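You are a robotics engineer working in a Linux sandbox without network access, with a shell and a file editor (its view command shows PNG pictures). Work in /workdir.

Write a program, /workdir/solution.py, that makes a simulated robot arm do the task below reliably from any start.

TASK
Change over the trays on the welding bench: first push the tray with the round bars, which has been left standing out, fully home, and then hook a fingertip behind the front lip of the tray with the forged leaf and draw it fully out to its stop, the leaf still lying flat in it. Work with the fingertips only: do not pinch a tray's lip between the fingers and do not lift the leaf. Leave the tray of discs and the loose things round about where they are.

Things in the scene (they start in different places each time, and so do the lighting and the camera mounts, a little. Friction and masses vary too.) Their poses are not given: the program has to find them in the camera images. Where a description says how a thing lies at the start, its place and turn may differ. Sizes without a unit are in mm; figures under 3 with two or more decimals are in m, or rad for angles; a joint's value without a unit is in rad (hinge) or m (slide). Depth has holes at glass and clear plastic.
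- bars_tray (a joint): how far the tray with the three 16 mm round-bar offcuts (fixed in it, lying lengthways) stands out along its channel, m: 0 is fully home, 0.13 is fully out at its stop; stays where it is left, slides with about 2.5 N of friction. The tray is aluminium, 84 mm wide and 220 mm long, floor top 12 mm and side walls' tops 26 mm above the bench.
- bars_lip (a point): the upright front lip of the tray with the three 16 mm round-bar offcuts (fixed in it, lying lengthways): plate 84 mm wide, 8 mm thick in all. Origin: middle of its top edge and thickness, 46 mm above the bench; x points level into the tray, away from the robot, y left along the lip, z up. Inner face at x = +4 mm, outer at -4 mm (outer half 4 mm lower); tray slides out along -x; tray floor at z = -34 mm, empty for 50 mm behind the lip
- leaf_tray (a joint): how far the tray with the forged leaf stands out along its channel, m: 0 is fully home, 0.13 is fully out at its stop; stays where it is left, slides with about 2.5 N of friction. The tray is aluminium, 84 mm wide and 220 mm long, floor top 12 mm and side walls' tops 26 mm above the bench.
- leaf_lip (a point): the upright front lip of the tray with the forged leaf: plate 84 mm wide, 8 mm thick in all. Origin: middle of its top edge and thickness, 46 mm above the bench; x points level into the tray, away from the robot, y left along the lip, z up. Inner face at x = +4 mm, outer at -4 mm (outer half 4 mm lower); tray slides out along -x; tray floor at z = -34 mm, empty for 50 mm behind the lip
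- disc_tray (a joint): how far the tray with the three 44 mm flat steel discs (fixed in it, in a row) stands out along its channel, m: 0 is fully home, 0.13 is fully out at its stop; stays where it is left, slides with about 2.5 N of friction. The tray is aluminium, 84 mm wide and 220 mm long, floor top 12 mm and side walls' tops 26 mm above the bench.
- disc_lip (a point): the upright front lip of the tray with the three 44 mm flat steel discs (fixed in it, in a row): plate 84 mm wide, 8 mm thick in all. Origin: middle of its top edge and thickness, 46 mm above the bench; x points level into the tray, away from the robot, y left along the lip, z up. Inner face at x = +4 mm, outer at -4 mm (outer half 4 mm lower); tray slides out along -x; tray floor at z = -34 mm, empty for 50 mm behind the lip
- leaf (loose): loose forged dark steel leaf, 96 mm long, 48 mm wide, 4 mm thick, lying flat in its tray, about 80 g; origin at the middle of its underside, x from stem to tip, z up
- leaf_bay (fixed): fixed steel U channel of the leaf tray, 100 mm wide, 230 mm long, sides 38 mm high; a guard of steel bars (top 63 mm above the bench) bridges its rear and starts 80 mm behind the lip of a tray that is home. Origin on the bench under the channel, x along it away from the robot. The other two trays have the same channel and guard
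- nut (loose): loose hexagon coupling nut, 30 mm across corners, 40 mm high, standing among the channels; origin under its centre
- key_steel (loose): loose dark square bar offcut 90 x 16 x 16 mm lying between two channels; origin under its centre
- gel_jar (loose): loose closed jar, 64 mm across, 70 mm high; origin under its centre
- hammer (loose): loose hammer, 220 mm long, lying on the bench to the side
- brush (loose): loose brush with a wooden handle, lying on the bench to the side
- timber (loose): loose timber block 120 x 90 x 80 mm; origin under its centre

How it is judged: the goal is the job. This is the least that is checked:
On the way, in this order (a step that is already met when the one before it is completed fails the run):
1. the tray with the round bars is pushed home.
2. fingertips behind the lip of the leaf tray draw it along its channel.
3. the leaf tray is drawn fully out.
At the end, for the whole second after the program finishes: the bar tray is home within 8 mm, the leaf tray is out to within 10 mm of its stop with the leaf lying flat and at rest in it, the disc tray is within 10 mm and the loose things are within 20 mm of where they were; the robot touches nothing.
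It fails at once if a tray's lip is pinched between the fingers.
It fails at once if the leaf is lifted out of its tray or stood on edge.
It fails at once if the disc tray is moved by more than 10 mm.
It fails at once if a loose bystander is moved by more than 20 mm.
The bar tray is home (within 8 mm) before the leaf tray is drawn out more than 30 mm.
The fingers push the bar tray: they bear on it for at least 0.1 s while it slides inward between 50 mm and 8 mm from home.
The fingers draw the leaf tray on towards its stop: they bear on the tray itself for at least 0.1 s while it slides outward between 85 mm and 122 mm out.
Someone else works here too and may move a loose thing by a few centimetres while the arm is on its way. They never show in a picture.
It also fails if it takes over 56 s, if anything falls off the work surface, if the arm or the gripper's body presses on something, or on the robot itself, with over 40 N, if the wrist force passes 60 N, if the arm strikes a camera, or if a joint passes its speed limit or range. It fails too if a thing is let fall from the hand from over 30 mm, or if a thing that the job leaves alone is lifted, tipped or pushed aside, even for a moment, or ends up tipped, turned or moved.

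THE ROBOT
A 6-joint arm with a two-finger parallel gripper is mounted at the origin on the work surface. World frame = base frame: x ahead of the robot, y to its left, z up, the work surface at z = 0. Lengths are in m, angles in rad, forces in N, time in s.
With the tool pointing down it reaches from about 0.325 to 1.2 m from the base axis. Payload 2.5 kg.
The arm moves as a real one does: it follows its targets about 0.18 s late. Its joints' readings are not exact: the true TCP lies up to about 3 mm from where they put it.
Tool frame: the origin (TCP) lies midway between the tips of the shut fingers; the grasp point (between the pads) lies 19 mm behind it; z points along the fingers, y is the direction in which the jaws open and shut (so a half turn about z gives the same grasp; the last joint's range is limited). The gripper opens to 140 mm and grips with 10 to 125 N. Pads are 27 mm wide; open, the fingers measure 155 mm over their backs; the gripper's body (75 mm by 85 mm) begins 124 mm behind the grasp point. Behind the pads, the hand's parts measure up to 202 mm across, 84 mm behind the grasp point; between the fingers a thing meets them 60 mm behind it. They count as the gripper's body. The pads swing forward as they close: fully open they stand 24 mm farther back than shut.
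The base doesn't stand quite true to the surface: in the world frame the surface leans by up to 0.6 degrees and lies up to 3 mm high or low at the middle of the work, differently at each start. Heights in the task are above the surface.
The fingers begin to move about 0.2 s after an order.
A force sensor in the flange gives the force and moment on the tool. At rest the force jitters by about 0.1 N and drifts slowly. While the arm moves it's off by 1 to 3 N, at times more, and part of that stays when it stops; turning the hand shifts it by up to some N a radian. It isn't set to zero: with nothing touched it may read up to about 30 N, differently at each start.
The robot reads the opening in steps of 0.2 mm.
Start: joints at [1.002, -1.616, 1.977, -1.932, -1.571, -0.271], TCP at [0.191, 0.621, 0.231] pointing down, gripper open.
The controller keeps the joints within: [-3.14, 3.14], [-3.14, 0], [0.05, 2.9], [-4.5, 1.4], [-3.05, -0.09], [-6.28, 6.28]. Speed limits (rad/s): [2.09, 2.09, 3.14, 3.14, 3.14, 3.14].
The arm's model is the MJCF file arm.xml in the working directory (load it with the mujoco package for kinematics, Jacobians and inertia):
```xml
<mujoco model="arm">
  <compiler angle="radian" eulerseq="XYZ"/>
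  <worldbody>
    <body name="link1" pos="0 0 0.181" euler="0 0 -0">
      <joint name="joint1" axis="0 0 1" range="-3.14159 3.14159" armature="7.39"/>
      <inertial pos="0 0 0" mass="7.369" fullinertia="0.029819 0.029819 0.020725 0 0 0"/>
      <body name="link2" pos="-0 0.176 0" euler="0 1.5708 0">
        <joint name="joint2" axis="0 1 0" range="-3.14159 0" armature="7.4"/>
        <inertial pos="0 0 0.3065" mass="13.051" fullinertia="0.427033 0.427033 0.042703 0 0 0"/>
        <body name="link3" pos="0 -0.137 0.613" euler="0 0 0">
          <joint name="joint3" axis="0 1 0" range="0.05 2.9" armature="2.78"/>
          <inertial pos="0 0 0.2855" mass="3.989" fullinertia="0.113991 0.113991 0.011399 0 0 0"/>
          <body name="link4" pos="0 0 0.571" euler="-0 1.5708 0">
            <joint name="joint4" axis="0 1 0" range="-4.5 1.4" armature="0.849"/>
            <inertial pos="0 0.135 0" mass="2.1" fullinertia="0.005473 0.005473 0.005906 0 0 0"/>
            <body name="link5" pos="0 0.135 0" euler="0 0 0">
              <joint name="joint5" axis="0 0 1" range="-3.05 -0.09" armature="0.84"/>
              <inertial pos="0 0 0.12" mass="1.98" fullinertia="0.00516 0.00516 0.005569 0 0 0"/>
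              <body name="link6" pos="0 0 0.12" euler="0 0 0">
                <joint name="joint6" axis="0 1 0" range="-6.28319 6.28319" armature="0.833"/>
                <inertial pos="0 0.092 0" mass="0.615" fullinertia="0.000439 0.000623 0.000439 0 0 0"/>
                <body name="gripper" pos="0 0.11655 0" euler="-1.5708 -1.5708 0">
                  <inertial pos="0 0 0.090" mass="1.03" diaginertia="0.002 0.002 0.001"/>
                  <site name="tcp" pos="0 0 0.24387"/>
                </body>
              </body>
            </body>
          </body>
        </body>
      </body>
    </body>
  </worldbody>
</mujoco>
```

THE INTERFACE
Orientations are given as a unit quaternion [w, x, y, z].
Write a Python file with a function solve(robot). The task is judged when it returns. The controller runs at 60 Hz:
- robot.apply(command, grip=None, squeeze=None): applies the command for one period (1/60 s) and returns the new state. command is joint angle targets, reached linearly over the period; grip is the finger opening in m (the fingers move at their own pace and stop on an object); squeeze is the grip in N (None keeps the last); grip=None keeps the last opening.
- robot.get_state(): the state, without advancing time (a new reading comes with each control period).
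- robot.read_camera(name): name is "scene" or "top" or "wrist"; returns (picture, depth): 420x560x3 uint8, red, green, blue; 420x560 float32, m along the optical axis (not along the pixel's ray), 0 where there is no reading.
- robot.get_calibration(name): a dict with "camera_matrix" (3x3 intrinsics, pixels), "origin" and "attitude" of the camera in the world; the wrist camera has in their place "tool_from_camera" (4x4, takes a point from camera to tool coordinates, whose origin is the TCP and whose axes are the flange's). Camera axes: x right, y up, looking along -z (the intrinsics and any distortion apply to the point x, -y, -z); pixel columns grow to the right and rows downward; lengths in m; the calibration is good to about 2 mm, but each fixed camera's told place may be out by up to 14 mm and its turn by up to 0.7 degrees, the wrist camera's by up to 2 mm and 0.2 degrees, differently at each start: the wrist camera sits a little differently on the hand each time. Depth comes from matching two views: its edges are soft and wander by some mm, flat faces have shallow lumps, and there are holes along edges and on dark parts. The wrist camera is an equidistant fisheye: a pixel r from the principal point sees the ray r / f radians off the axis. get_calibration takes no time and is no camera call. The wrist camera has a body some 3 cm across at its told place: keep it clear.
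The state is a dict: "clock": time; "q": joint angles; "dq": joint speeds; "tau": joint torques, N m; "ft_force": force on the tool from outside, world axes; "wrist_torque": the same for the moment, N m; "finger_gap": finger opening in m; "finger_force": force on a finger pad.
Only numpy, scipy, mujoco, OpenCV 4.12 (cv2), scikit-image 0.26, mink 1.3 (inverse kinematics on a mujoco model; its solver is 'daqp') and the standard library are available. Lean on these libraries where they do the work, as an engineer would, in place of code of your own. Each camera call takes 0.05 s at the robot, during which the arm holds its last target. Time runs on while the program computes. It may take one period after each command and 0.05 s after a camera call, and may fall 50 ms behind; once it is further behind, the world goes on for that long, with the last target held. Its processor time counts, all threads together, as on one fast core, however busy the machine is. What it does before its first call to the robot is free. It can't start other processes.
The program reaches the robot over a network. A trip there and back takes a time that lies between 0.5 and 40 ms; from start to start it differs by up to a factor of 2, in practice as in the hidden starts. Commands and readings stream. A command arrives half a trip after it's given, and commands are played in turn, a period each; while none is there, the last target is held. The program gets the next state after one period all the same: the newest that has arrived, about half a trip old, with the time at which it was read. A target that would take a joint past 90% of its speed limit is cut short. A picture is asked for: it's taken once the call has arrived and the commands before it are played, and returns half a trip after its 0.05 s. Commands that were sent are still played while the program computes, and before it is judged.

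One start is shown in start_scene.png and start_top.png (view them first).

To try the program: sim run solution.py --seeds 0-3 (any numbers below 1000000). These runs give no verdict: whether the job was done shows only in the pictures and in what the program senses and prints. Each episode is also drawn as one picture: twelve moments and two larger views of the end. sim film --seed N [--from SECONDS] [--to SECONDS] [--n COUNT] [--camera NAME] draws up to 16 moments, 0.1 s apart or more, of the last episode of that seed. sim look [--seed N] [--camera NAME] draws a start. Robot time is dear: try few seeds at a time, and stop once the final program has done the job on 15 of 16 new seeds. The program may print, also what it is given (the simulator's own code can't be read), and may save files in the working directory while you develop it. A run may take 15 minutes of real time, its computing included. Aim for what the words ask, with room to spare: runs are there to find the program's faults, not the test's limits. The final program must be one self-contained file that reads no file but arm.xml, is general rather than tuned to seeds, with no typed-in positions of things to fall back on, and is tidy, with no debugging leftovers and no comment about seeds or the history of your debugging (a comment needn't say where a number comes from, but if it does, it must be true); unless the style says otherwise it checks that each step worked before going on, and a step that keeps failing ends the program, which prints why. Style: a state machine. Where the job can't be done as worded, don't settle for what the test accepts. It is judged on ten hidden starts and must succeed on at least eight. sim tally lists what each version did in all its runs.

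View /workdir/start_scene.png

View /workdir/start_top.png

```bash
cd /workdir; ls -la; cat arm.xml; sim --help; nproc; python -V
```

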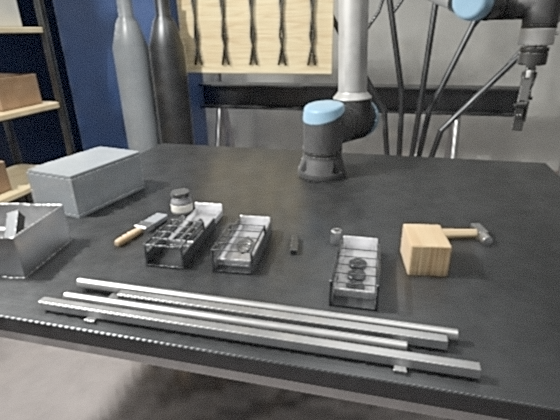

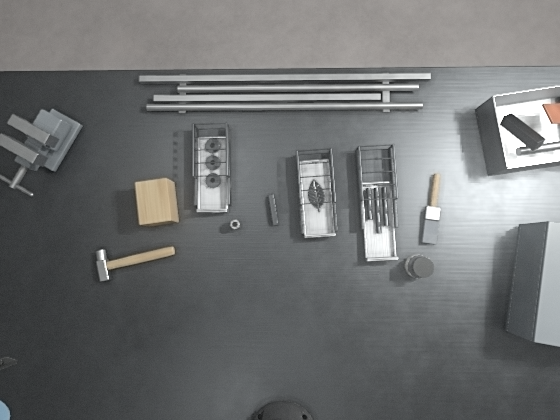

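```text
total 636
drwxr-xr-x  3 agent agent   4096 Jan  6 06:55 .
drwxr-xr-x 23 root  root    4096 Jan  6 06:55 ..
-rw-r--r--  1 agent agent   1916 Jan  1  1970 arm.xml
drwxr-xr-x  2 agent agent   4096 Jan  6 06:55 pics
-rw-r--r--  1 agent agent 356228 Jan  1  1970 start_scene.png
-rw-r--r--  1 agent agent 277330 Jan  1  1970 start_top.png
<mujoco model="arm">
  <compiler angle="radian" eulerseq="XYZ"/>
  <worldbody>
    <body name="link1" pos="0 0 0.181" euler="0 0 -0">
      <joint name="joint1" axis="0 0 1" range="-3.14159 3.14159" armature="7.39"/>
      <inertial pos="0 0 0" mass="7.369" fullinertia="0.029819 0.029819 0.020725 0 0 0"/>
      <body name="link2" pos="-0 0.176 0" euler="0 1.5708 0">
        <joint name="joint2" axis="0 1 0" range="-3.14159 0" armature="7.4"/>
        <inertial pos="0 0 0.3065" mass="13.051" fullinertia="0.427033 0.427033 0.042703 0 0 0"/>
        <body name="link3" pos="0 -0.137 0.613" euler="0 0 0">
          <joint name="joint3" axis="0 1 0" range="0.05 2.9" armature="2.78"/>
          <inertial pos="0 0 0.2855" mass="3.989" fullinertia="0.113991 0.113991 0.011399 0 0 0"/>
          <body name="link4" pos="0 0 0.571" euler="-0 1.5708 0">
            <joint name="joint4" axis="0 1 0" range="-4.5 1.4" armature="0.849"/>
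            <inertial pos="0 0.135 0" mass="2.1" fullinertia="0.005473 0.005473 0.005906 0 0 0"/>
            <body name="link5" pos="0 0.135 0" euler="0 0 0">
              <joint name="joint5" axis="0 0 1" range="-3.05 -0.09" armature="0.84"/>
              <inertial pos="0 0 0.12" mass="1.98" fullinertia="0.00516 0.00516 0.005569 0 0 0"/>
              <body name="link6" pos="0 0 0.12" euler="0 0 0">
                <joint name="joint6" axis="0 1 0" range="-6.28319 6.28319" armature="0.833"/>
                <inertial pos="0 0.092 0" mass="0.615" fullinertia="0.000439 0.000623 0.000439 0 0 0"/>
                <body name="gripper" pos="0 0.11655 0" euler="-1.5708 -1.5708 0">
                  <inertial pos="0 0 0.090" mass="1.03" diaginertia="0.002 0.002 0.001"/>
                  <site name="tcp" pos="0 0 0.24387"/>
                </body>
              </body>
            </body>
          </body>
        </body>
      </body>
    </body>
  </worldbody>
</mujoco>usage: sim [-h] {run,look,film,tally} ...

positional arguments:
  {run,look,film,tally}

options:
  -h, --help            show this help message and exit
4
Python 3.13.15
```

```bash
cd /workdir; sim run --help; sim look --help; sim film --help; ls pics
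cat > grab.py <<'E'
import numpy as np, pickle, time
def solve(robot):
    d={'state':robot.get_state()}
    for c in ('scene','top','wrist'):
        d[c]=robot.read_camera(c); d[c+'_cal']=robot.get_calibration(c)
        print(c,d[c+'_cal'])
    print(d['state'])
    pickle.dump(d,open('data/g_%d.pkl'%(time.time()*1000),'wb'))
E
mkdir -p data; sim run grab.py --seeds 0; for s in 1 2 3 4; do sim look --seed $s --camera top; done; ls data pics
```

```text
usage: sim run [-h] [--seeds SEEDS] [--film] program

positional arguments:
  program

options:
  -h, --help     show this help message and exit
  --seeds SEEDS
  --film
usage: sim look [-h] [--seed SEED] [--camera CAMERA]

options:
  -h, --help       show this help message and exit
  --seed SEED
  --camera CAMERA
usage: sim film [-h] [--seed SEED] [--from START] [--to STOP] [--n N]
                [--camera CAMERA]

options:
  -h, --help       show this help message and exit
  --seed SEED
  --from START
  --to STOP
  --n N
  --camera CAMERA
seed 0: ran (1.5 s)
  peaks (forces smoothed over 0.04 s; joint_speed as a share of its limit): {'wrist_N': 0.02, 'joint_speed': 0.0}
  printed:
    scene {'camera_matrix': array([[426.64015006,   0.        , 284.07913524],
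           [  0.        , 426.64015006, 213.71442941],
           [  0.        ,   0.        ,   1.        ]]), 'origin': array([1.61019406, 0.24283224, 0.57690833]), 'attitude': array([0.51789815, 0.33077067, 0.41171648, 0.67295008])}
    top {'camera_matrix': array([[415.73687929,   0.        , 278.24430348],
           [  0.        , 415.73687929, 209.32962407],
           [  0.        ,   0.        ,   1.        ]]), 'origin': array([ 0.50516742, -0.02292207,  1.19969386]), 'attitude': array([-0.70159106, -0.03541987,  0.03294163,  0.71093619])}
    wrist {'camera_matrix': array([[378.07065617,   0.        , 276.33726692],
           [  0.        , 378.07065617, 210.32389119],
           [  0.        ,   0.        ,   1.        ]]), 'tool_from_camera': array([[-5.06382729e-04,  9.80183092e-01,  1.98093031e-01,
             6.58009225e-02],
           [ 9.99999842e-01,  4.48323750e-04,  3.37938640e-04,
            -2.41655322e-02],
           [ 2.42431931e-04,  1.98093171e-01, -9.80183165e-01,
            -2.23039746e-01],
           [ 0.00000000e+00,  0.00000000e+00,  0.00000000e+00,
             1.00000000e+00]])}
    {'clock': 0.0, 'q': array([ 1.00199129, -1.61630459,  1.97741656, -1.93189672, -1.57079988,
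           -0.2710226 ]), 'dq': array([ 0.00025662, -0.00035727, -0.00122584,  0.00010204, -0.00100291,
            0.00022437]), 'tau': array([ 3.71761008e-02, -4.04417560e+01, -4.46486717e+01, -4.28628807e+00,
           -1.19016807e-02,  8.91282280e-03]), 'ft_force': array([  4.80360703,   9.19126365, -15.39273351]), 'wrist_torque': array([ 0.230561  , -0.28817492, -0.09901435]), 'finger_force': 0.0, 'finger_gap': 0.13992}
1 run
picture: /workdir/pics/look_1.png
picture: /workdir/pics/look_2.png
picture: /workdir/pics/look_3.png
picture: /workdir/pics/look_4.png
data:
g_1799218540841.pkl

pics:
look_1.png
look_2.png
look_3.png
look_4.png
```

```bash
cd /workdir; cat > m.py <<'E'
import cv2,numpy as np,sys
ims=[cv2.imread(f) for f in sys.argv[2:]]
if len(ims)%2: ims.append(ims[0]*0)
cv2.imwrite(sys.argv[1],np.vstack([np.hstack(ims[i:i+2]) for i in range(0,len(ims),2)]))
E
python m.py pics/m.png pics/look_[1-4].png
python - <<'E'
import pickle,glob,cv2,numpy as np
d=pickle.load(open(glob.glob('data/g*')[0],'rb'))
rows=[]
for c in ('scene','top','wrist'):
    im,dp=d[c]; lo,hi=np.percentile(dp[dp>0],[2,80])
    v=cv2.applyColorMap(np.clip((dp-lo)/(hi-lo)*255,0,255).astype('uint8'),cv2.COLORMAP_TURBO); v[dp==0]=0
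    rows.append(np.hstack([im[...,::-1],v]))
cv2.imwrite('pics/d.png',np.vstack(rows))
E
```

View /workdir/pics/m.png

View /workdir/pics/d.png

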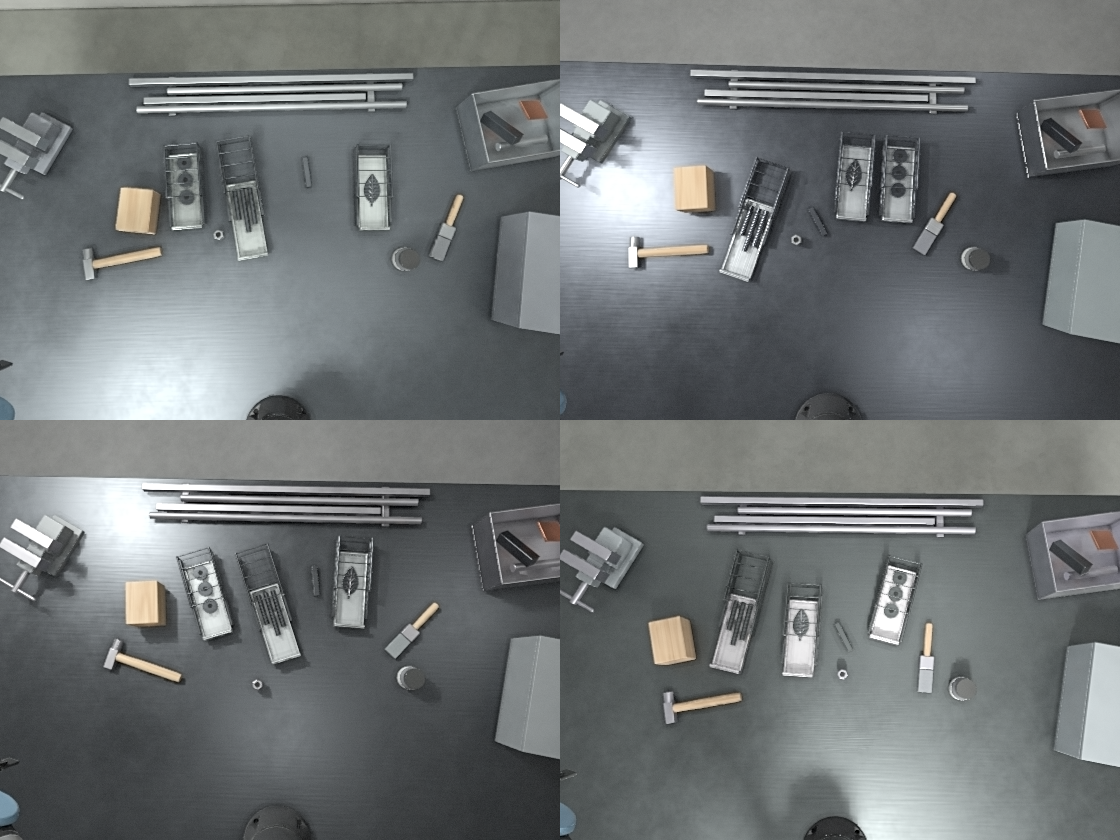

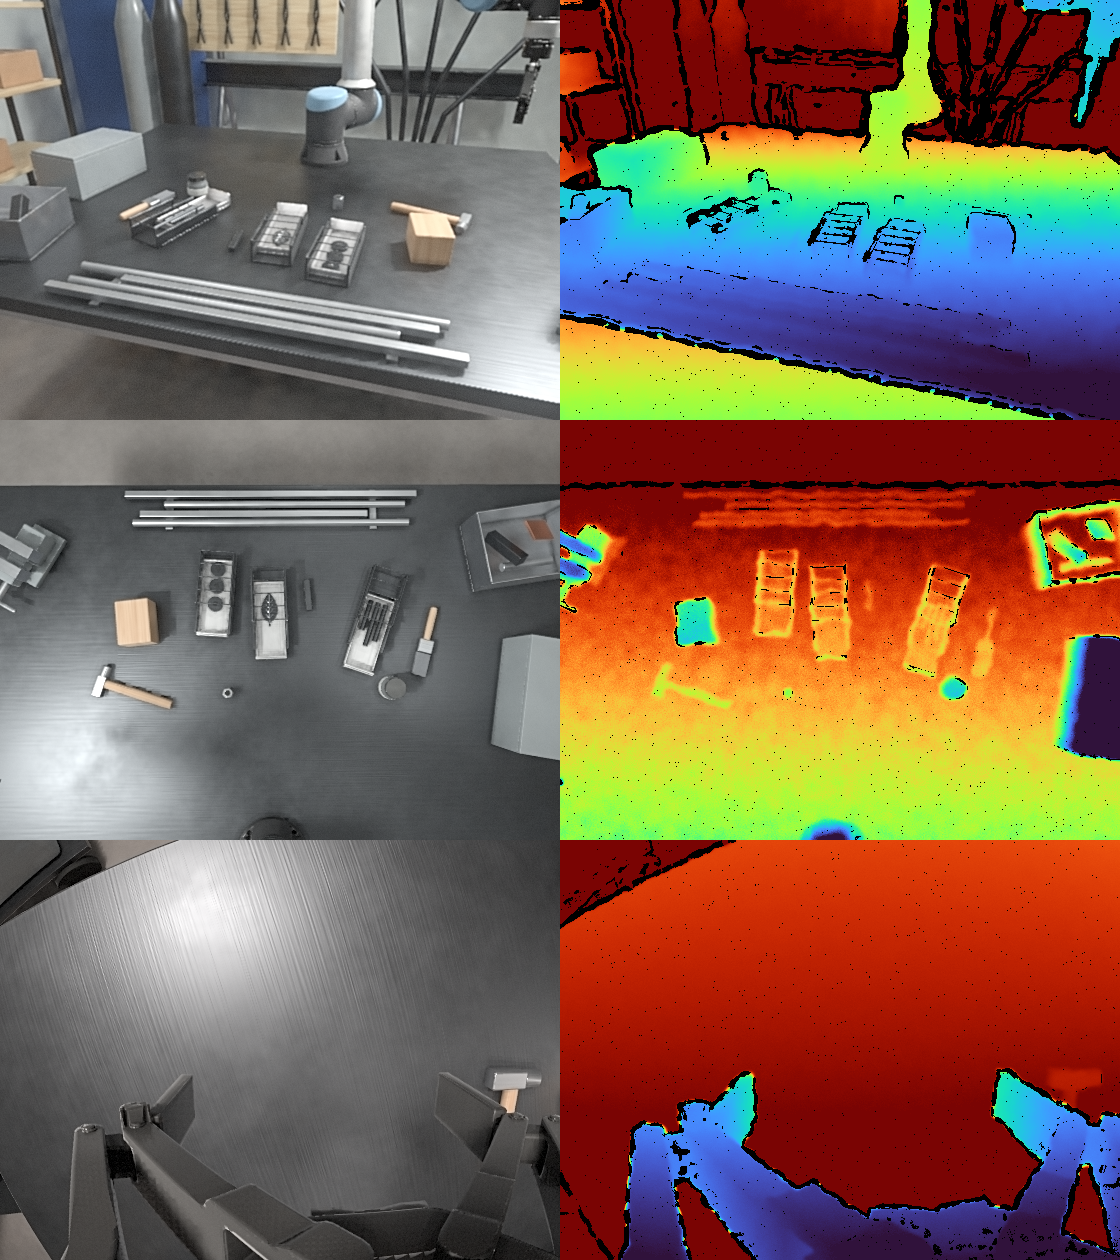

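```bash
cd /workdir; sed -i '/print/d' grab.py; sim run grab.py --seeds 1-9 | tail -2
cat > ortho.py <<'E'
import pickle,glob,cv2,numpy as np
from scipy.spatial.transform import Rotation as Rot
fs=sorted(glob.glob('data/g*'))
out=[]
for f in fs[:6]:
    d=pickle.load(open(f,'rb')); im,dp=d['top']; c=d['top_cal']; K=c['camera_matrix']
    R=Rot.from_quat(c['attitude'],scalar_first=True).as_matrix()
    v,u=np.mgrid[:420,:560]
    P=np.stack([(u-K[0,2])/K[0,0],-(v-K[1,2])/K[1,1],-np.ones_like(u)],-1)*dp[...,None]@R.T+c['origin']
    m=(dp>0)&(abs(P[...,2])<.04)&(P[...,0]>.2)&(P[...,0]<.9)&(abs(P[...,1])<.55)
    A=np.c_[P[m][:,:2],np.ones(m.sum())];z=P[m][:,2];k=np.ones(len(z),bool)
    for t in (.015,.008,.005,.004):
        co=np.linalg.lstsq(A[k],z[k],rcond=None)[0];k=abs(A@co-z)<t
    print(co,np.std((A@co-z)[k]))
    h=P[...,2]-P[...,0]*co[0]-P[...,1]*co[1]-co[2]
    vv=cv2.applyColorMap(np.clip((h+.005)/.07*255,0,255).astype('uint8'),cv2.COLORMAP_TURBO); vv[dp==0]=0
    out.append(cv2.resize(np.hstack([im[110:300,110:450,::-1],vv[110:300,110:450]]),None,fx=2.4,fy=2.4,interpolation=cv2.INTER_CUBIC))
cv2.imwrite('pics/d.png',np.vstack(out[:3]))
import mujoco
m=mujoco.MjModel.from_xml_path('arm.xml');D=mujoco.MjData(m);D.qpos[:]=d['state']['q'];mujoco.mj_forward(m,D);print(D.site_xpos,D.site_xmat.reshape(3,3))
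E
python ortho.py
```

View /workdir/pics/d.png

```text
  peaks (forces smoothed over 0.04 s; joint_speed as a share of its limit): {'wrist_N': 0.03, 'joint_speed': 0.0}
9 run
[-0.0031626   0.00743813  0.00819109] 0.002061962863712304
[-0.01129284  0.00923412 -0.00326193] 0.0020739645547473494
[0.00668335 0.00937018 0.00900695] 0.0020725847421104522
[ 0.00801667 -0.00434183 -0.0004238 ] 0.0020686648593646433
[-0.00974951 -0.00089473 -0.00146657] 0.0020800828461908895
[-0.00424816 -0.00614572  0.00600347] 0.0020754867120842888
[[0.19073962 0.62139585 0.23121023]] [[ 2.93431366e-01  9.55980143e-01  1.89922734e-05]
 [ 9.55980143e-01 -2.93431366e-01 -5.62034056e-06]
 [ 1.99994742e-07  1.98054204e-05 -1.00000000e+00]]
```

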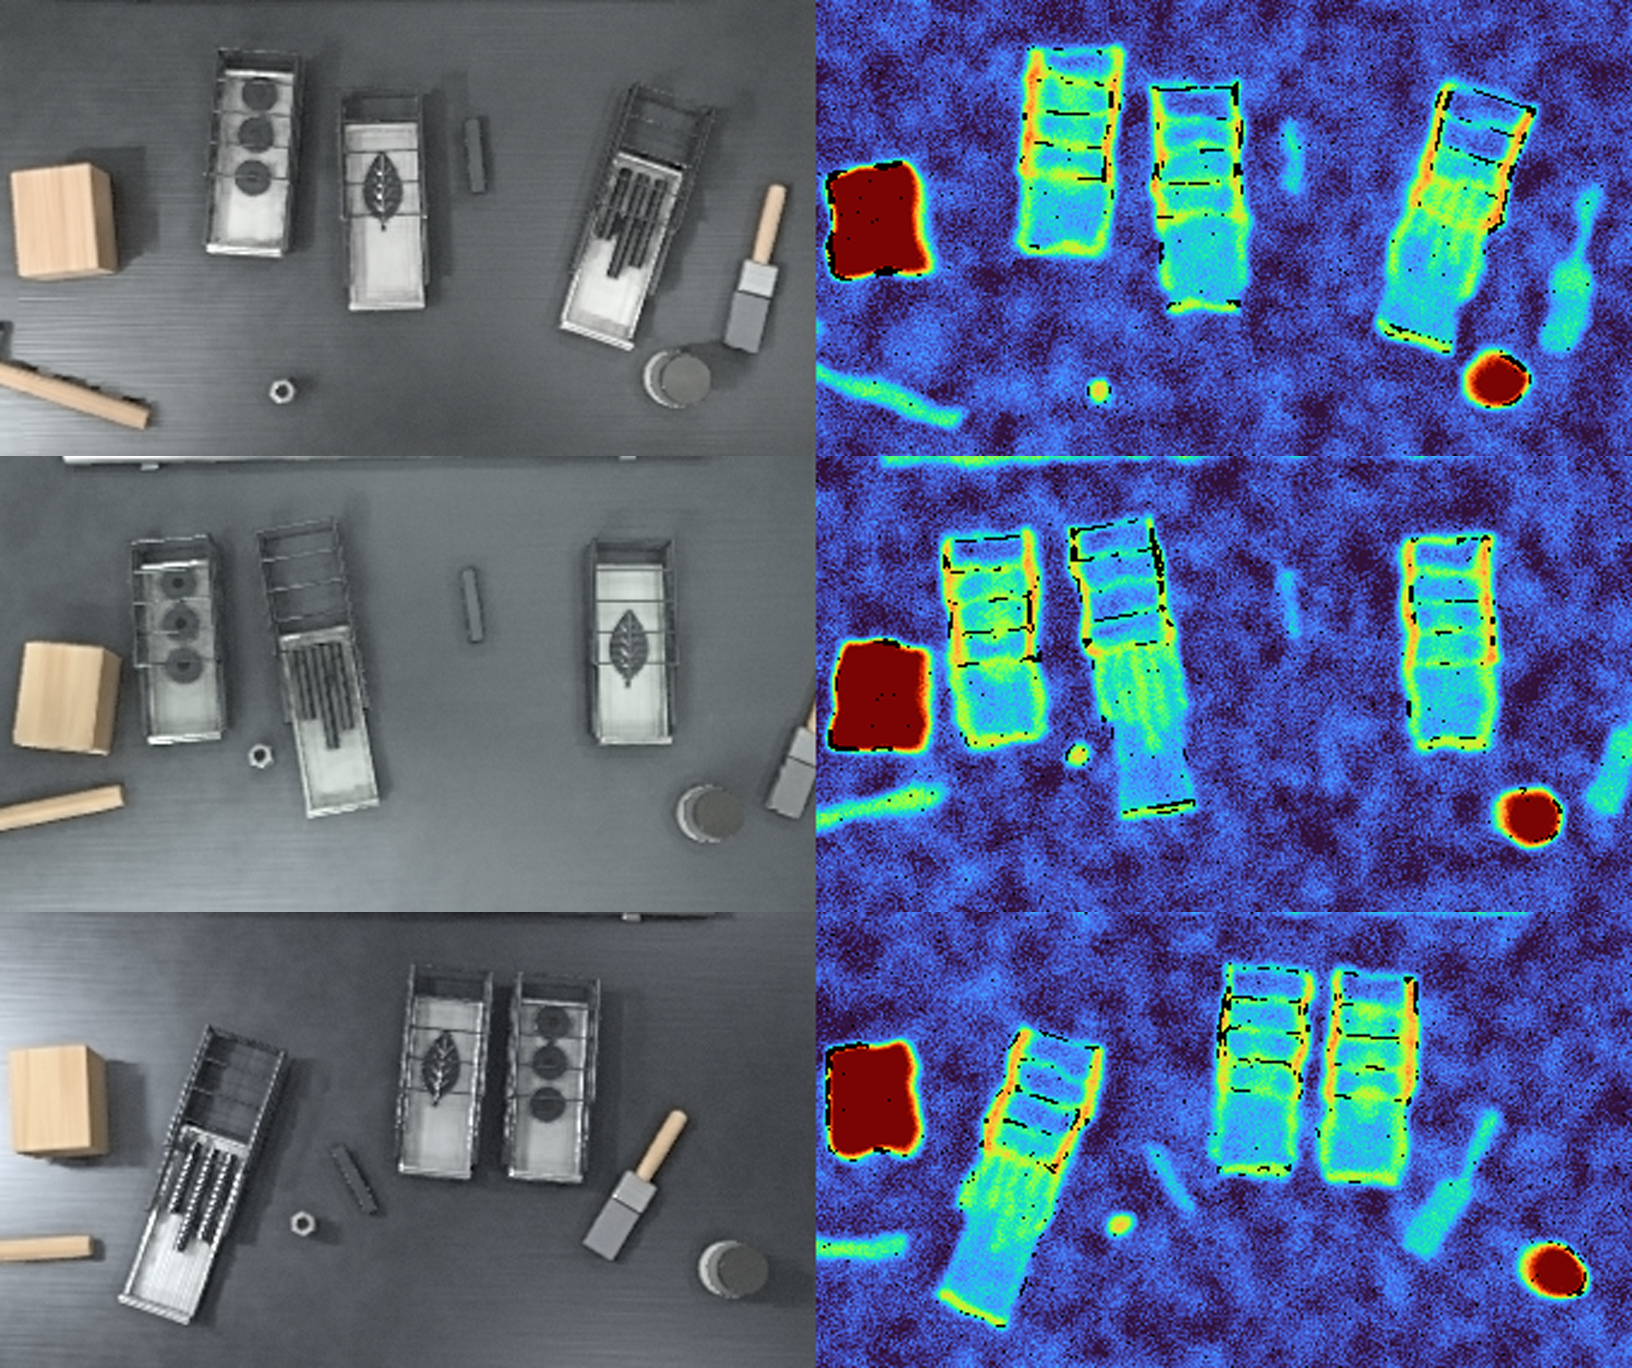

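```bash
cd /workdir; cat > per.py <<'E'
import numpy as np, cv2
from scipy.spatial.transform import Rotation
from scipy import ndimage
CELL=0.004
def top_cloud(dp,c):
    K=c['camera_matrix'];R=Rotation.from_quat(c['attitude'],scalar_first=True).as_matrix()
    v,u=np.mgrid[:420,:560]
    return np.stack([(u-K[0,2])/K[0,0],-(v-K[1,2])/K[1,1],-np.ones_like(u)],-1)*dp[...,None]@R.T+c['origin'],R
def plane(P):
    P=P[abs(P[:,2])<.04][::5]
    A=np.c_[P[:,:2],np.ones(len(P))];z=P[:,2];k=abs(z-np.median(z))<.012
    for t in (.008,.005,.004,.003):
        co=np.linalg.lstsq(A[k],z[k],rcond=None)[0];k=abs(A@co-z)<t
    return co
X0,X1,Y0,Y1=.25,1.05,-.6,.6
def hmap(P,co):
    h=P[:,2]-P[:,:2]@co[:2]-co[2]
    i=np.round((P[:,0]-X0)/CELL).astype(int);j=np.round((P[:,1]-Y0)/CELL).astype(int)
    sh=(int((X1-X0)/CELL),int((Y1-Y0)/CELL))
    k=(i>=0)&(i<sh[0])&(j>=0)&(j<sh[1])
    f=i[k]*sh[1]+j[k]
    n=np.bincount(f,minlength=sh[0]*sh[1]).reshape(sh);s=np.bincount(f,np.clip(h[k],-.005,.08),sh[0]*sh[1]).reshape(sh)
    H=s/np.maximum(n,1)
    idx=ndimage.distance_transform_edt(n==0,return_distances=False,return_indices=True)
    return H[tuple(idx)].astype('float32')
def template(e):
    s,t=np.meshgrid(np.arange(-e-.016,.246,CELL),np.arange(-.060,.0601,CELL),indexing='ij');t=abs(t)
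    h=np.zeros_like(s)
    tray=(s>-e)&(s<.216-e)
    h[tray&(t<.042)]=.016
    h[tray&(t>.036)&(t<.044)]=.022
    h[(abs(s+e)<.007)&(t<.042)]=.038
    h[(s>0)&(s<.23)&(t>.038)&(t<.053)]=.030
    g=(s>.076)&(s<.23)
    h[g&(t<.04)]+=.012
    h[g&(t>.038)&(t<.053)]=.048
    return cv2.GaussianBlur(h.astype('float32'),(0,0),.9)
def detect(H):
    cand=[]
    Ts=[(e,template(e)) for e in np.arange(0,.137,.008)]
    c=np.array(H.shape)/2
    for yaw in np.radians(np.arange(-36,36.1,3)):
        R=np.array([[np.cos(yaw),-np.sin(yaw)],[np.sin(yaw),np.cos(yaw)]])
        Hr=ndimage.affine_transform(H,R,c-R@c,order=1)
        S=np.stack([cv2.matchTemplate(np.pad(Hr,((int(round(e/CELL)),0),(0,0))),T,cv2.TM_CCOEFF_NORMED)[:130] for e,T in Ts])
        B=S.max(0)
        for i,j in zip(*np.nonzero((B==ndimage.maximum_filter(B,15))&(B>.4))):
            p=(R@(np.array([i+4,j+15])-c)+c)*CELL+[X0,Y0]
            cand.append((B[i,j],p,yaw,Ts[S[:,i,j].argmax()][0]))
    cand.sort(key=lambda a:-a[0]);out=[]
    mid=lambda a:a[1]+.115*np.array([np.cos(a[2]),np.sin(a[2])])
    for a in cand:
        if all(abs(mid(a)-mid(b))[1]>.09 or abs(mid(a)-mid(b))[0]>.22 for b in out): out.append(a)
    return out[:4]
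if __name__=='__main__':
    import pickle,glob,time
    rows=[]
    for f in sorted(glob.glob('data/g*')):
        d=pickle.load(open(f,'rb'));im,dp=d['top'];c=d['top_cal']
        t0=time.process_time()
        P,R=top_cloud(dp,c);P=P[dp>0];P=P[(P[:,0]>X0)&(P[:,0]<X1)&(abs(P[:,1])<Y1)];co=plane(P)
        o=detect(hmap(P,co));print(round(time.process_time()-t0,2),[(round(float(a[0]),2),a[1].round(3).tolist(),round(np.degrees(a[2])),round(float(a[3]),3)) for a in o])
        r=[]
        for sc,p,yaw,e in o[:3]:
            s,t=np.meshgrid(np.arange(.24,-.03,-.001)-e,np.arange(.06,-.06,-.001),indexing='ij')
            x=p[0]+s*np.cos(yaw)-t*np.sin(yaw);y=p[1]+s*np.sin(yaw)+t*np.cos(yaw)
            Q=(np.stack([x,y,co[0]*x+co[1]*y+co[2]+.015],-1)-c['origin'])@R;K=c['camera_matrix']
            r.append(cv2.remap(im,(K[0,2]-K[0,0]*Q[...,0]/Q[...,2]).astype('f'),(K[1,2]+K[0,0]*Q[...,1]/Q[...,2]).astype('f'),1)[:270,:120,::-1])
        rows.append(np.hstack(r))
    cv2.imwrite('pics/d.png',np.vstack([np.hstack(rows[i:i+4]+[rows[0]*0]*(4-len(rows[i:i+4]))) for i in range(0,len(rows),4)]))
E
python per.py
```

View /workdir/pics/d.png

```text
0.67 [(0.82, [0.56, -0.265], -18, 0.064), (0.78, [0.554, -0.001], 3, 0.016), (0.75, [0.623, 0.166], -3, 0.016), (0.61, [0.507, 0.367], 6, 0.008)]
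0.48 [(0.73, [0.564, 0.272], 3, 0.008), (0.73, [0.574, 0.097], 9, 0.104), (0.72, [0.574, -0.276], 0, 0.032), (0.63, [0.47, 0.408], 0, 0.0)]
0.46 [(0.82, [0.616, -0.19], -3, 0.024), (0.82, [0.536, 0.243], -18, 0.112), (0.78, [0.623, -0.059], -3, 0.024), (0.61, [0.533, 0.382], 6, 0.0)]
0.44 [(0.81, [0.591, 0.183], 18, 0.016), (0.77, [0.631, -0.207], -3, 0.024), (0.74, [0.601, 0.009], 18, 0.096), (0.6, [0.522, 0.382], 3, 0.008)]
0.45 [(0.8, [0.62, 0.301], -12, 0.128), (0.79, [0.526, 0.122], -6, 0.048), (0.79, [0.605, -0.137], -15, 0.024), (0.61, [0.434, 0.457], 12, 0.0)]
0.44 [(0.82, [0.626, 0.003], 3, 0.008), (0.78, [0.558, 0.276], 0, 0.032), (0.77, [0.57, -0.229], -6, 0.112), (0.61, [0.446, 0.453], 21, 0.0)]
0.62 [(0.8, [0.557, -0.233], 9, 0.096), (0.8, [0.612, 0.225], -12, 0.024), (0.8, [0.558, -0.081], 3, 0.024), (0.63, [0.497, 0.392], 24, 0.008)]
0.7 [(0.78, [0.509, 0.235], 6, 0.08), (0.77, [0.621, 0.011], 3, 0.0), (0.76, [0.575, -0.204], -3, 0.032), (0.62, [0.519, 0.403], -3, 0.016)]
0.44 [(0.82, [0.507, -0.212], 6, 0.136), (0.79, [0.587, 0.284], -6, 0.032), (0.77, [0.54, 0.018], 12, 0.032), (0.6, [0.497, 0.463], 6, 0.008)]
0.43 [(0.8, [0.511, -0.249], -12, 0.128), (0.78, [0.622, -0.074], 3, 0.032), (0.77, [0.645, 0.185], 9, 0.016), (0.61, [0.526, 0.373], 6, 0.0)]
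```

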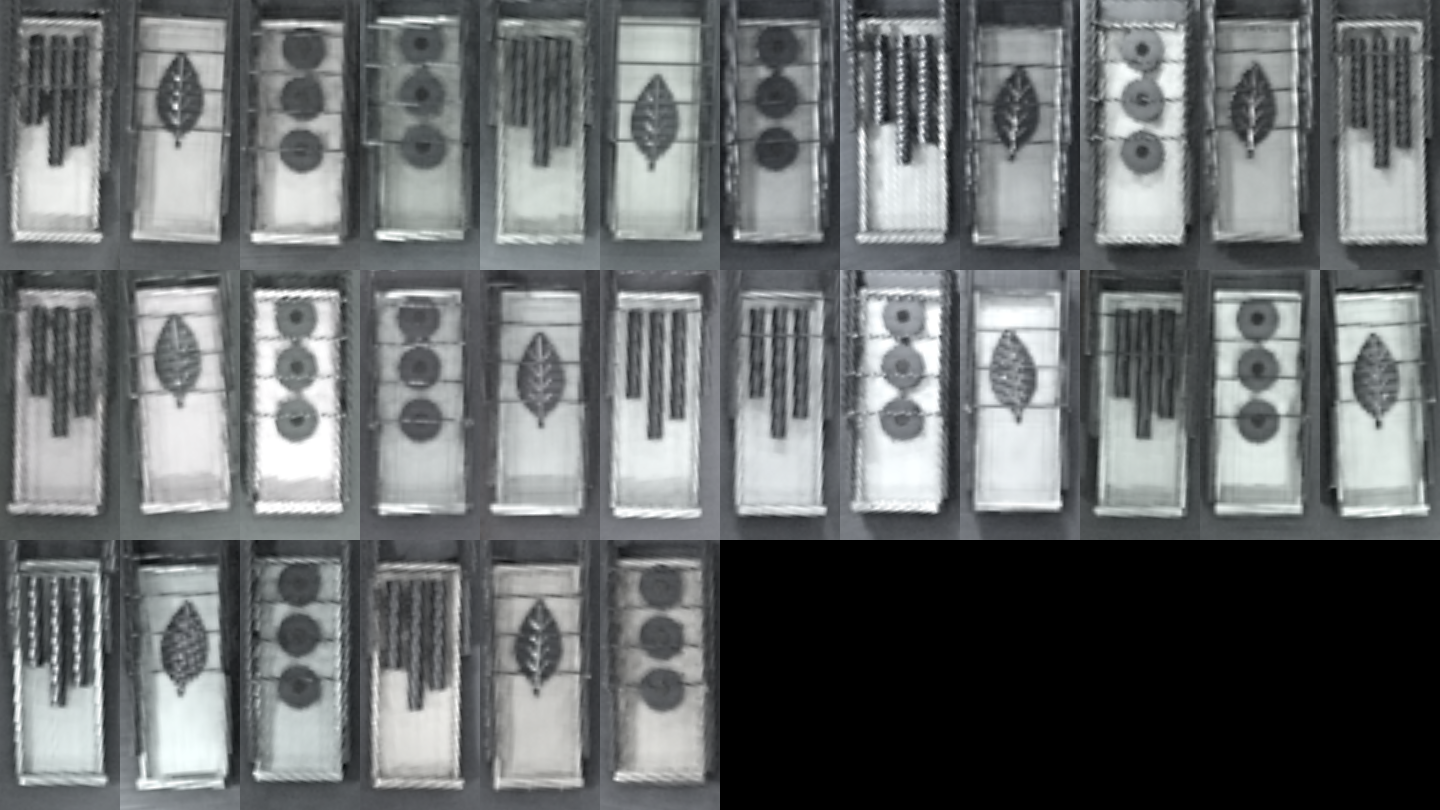

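```bash
cd /workdir; sed '/^if __name__/,$d' per.py > survey.py; cat >> survey.py <<'E'
import mujoco, pickle, time
M=mujoco.MjModel.from_xml_path('arm.xml');D=mujoco.MjData(M)
def fk(q):
    D.qpos[:]=q;mujoco.mj_kinematics(M,D);mujoco.mj_comPos(M,D);return D.site_xpos[0].copy(),D.site_xmat[0].reshape(3,3).copy()
def ik(p,R,q):
    q=q.copy();J=np.zeros((6,6))
    for _ in range(30):
        a,B=fk(q);e=np.r_[p-a,Rotation.from_matrix(R@B.T).as_rotvec()]
        if abs(e).max()<1e-5:break
        mujoco.mj_jacSite(M,D,J[:3],J[3:],0);dq=np.linalg.solve(J,e);q+=dq/max(1,abs(dq).max()/.3)
    return q
def solve(robot):
    q=robot.get_state()['q'];d={'top':robot.read_camera('top'),'top_cal':robot.get_calibration('top'),'w':[],'wrist_cal':robot.get_calibration('wrist')}
    dp=d['top'][1];P,R=top_cloud(dp,d['top_cal']);P=P[dp>0];P=P[(P[:,0]>X0)&(P[:,0]<X1)&(abs(P[:,1])<Y1)]
    o=sorted(detect(hmap(P,plane(P)))[:3],key=lambda a:-a[1][1])
    for sc,p,yaw,e in o:
        ax=np.array([np.cos(yaw),np.sin(yaw),0]);lf=np.array([-ax[1],ax[0],0]);R=np.c_[lf,ax,[0,0,-1]]
        g=np.r_[p,.12]+ax*(.06-e/2)-lf*.066
        q1=ik(g,R,q);n=int(60*max(1,abs(q1-q).max()*1.875))
        for i in range(1,n+1):
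            u=i/n;robot.apply(q+(q1-q)*u**3*(10-15*u+6*u*u),grip=0.)
        q=q1
        for i in range(30): s=robot.apply(q)
        d['w'].append((robot.read_camera('wrist'),s,fk(s['q']),(p,yaw,e)));print(fk(s['q'])[0]-g,s['finger_gap'],s['ft_force'],s['finger_force'])
    pickle.dump(d,open('data/s_%d.pkl'%(time.time()*1000),'wb'))
E
sim run survey.py --seeds 0-3
python - <<'E'
import pickle,glob,cv2,numpy as np
d=pickle.load(open(sorted(glob.glob('data/s_*'))[0],'rb'))
rows=[]
for (im,dp),*_ in d['w']:
    lo,hi=.25,.37
    v=cv2.applyColorMap(np.clip((dp-lo)/(hi-lo)*255,0,255).astype('uint8'),cv2.COLORMAP_TURBO); v[dp==0]=0
    rows.append(np.hstack([im[...,::-1],v]))
cv2.imwrite('pics/d.png',cv2.resize(np.vstack(rows),None,fx=1.3,fy=1.3))
E
```

View /workdir/pics/d.png

```text
seed 0: ran (7.92 s, 0.42 s of it while the program computed)
  peaks (forces smoothed over 0.04 s; joint_speed as a share of its limit): {'wrist_N': 2.3, 'joint_speed': 0.4}
  printed:
    [-1.23790023e-05  1.88590643e-05 -3.03282611e-06] 0.0 [  4.09428363   9.62853345 -15.70274789] 0.0
    [1.46213903e-05 2.81249523e-05 2.13483135e-07] 0.0 [  3.11114728   9.79429568 -15.78859231] 0.0
    [3.12605369e-05 6.16600493e-05 8.39949140e-07] 0.0 [  5.2408309    9.309273   -15.44347814] 0.0
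seed 1: ran (7.77 s, 0.28 s of it while the program computed)
  peaks (forces smoothed over 0.04 s; joint_speed as a share of its limit): {'wrist_N': 3.14, 'joint_speed': 0.43}
  printed:
    [-2.17754368e-06  1.39583218e-05 -5.87327724e-06] 0.0 [ 2.51199833 -7.24930831 -3.95725455] 0.0
    [ 1.95004222e-05  4.12623591e-05 -7.86514493e-06] 0.0 [ 2.69481253 -6.74775596 -4.15491765] 0.0
    [1.38871494e-05 7.54042492e-05 1.52061743e-06] 0.0 [ 1.73540061 -7.6833018  -3.86290954] 0.0
seed 2: ran (7.69 s, 0.4 s of it while the program computed)
  peaks (forces smoothed over 0.04 s; joint_speed as a share of its limit): {'wrist_N': 1.75, 'joint_speed': 0.47}
  printed:
    [-2.54853392e-07  2.87658987e-05  1.13001586e-06] 0.0 [ -0.19425582  -3.60544841 -13.34757766] 0.0
    [-1.38333389e-05  4.84524681e-05 -6.05772913e-06] 0.0 [  0.09019758  -2.93180199 -12.77744181] 0.0
    [ 2.34433958e-06  3.66613624e-05 -9.33443291e-07] 0.0 [ -0.41290982  -2.55588892 -13.3674687 ] 0.0
seed 3: ran (8.62 s, 0.38 s of it while the program computed)
  peaks (forces smoothed over 0.04 s; joint_speed as a share of its limit): {'wrist_N': 1.9, 'joint_speed': 0.31}
  printed:
    [-9.37503609e-06  6.89300834e-06 -4.16459146e-06] 0.0 [3.05608023 0.54698886 0.13555239] 0.0
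    [1.88044993e-05 3.92962092e-05 1.43925394e-05] 0.0 [4.14325556 0.41932373 0.11631734] 0.0
    [-1.28706705e-05  5.78653233e-05 -5.78349437e-08] 0.0 [ 4.02647822 -0.19328787  0.26187458] 0.0
seed 0 drawn, picture: /workdir/pics/film_14_0.png
seed 1 drawn, picture: /workdir/pics/film_14_1.png
seed 2 drawn, picture: /workdir/pics/film_14_2.png
seed 3 drawn, picture: /workdir/pics/film_14_3.png
4 run
```

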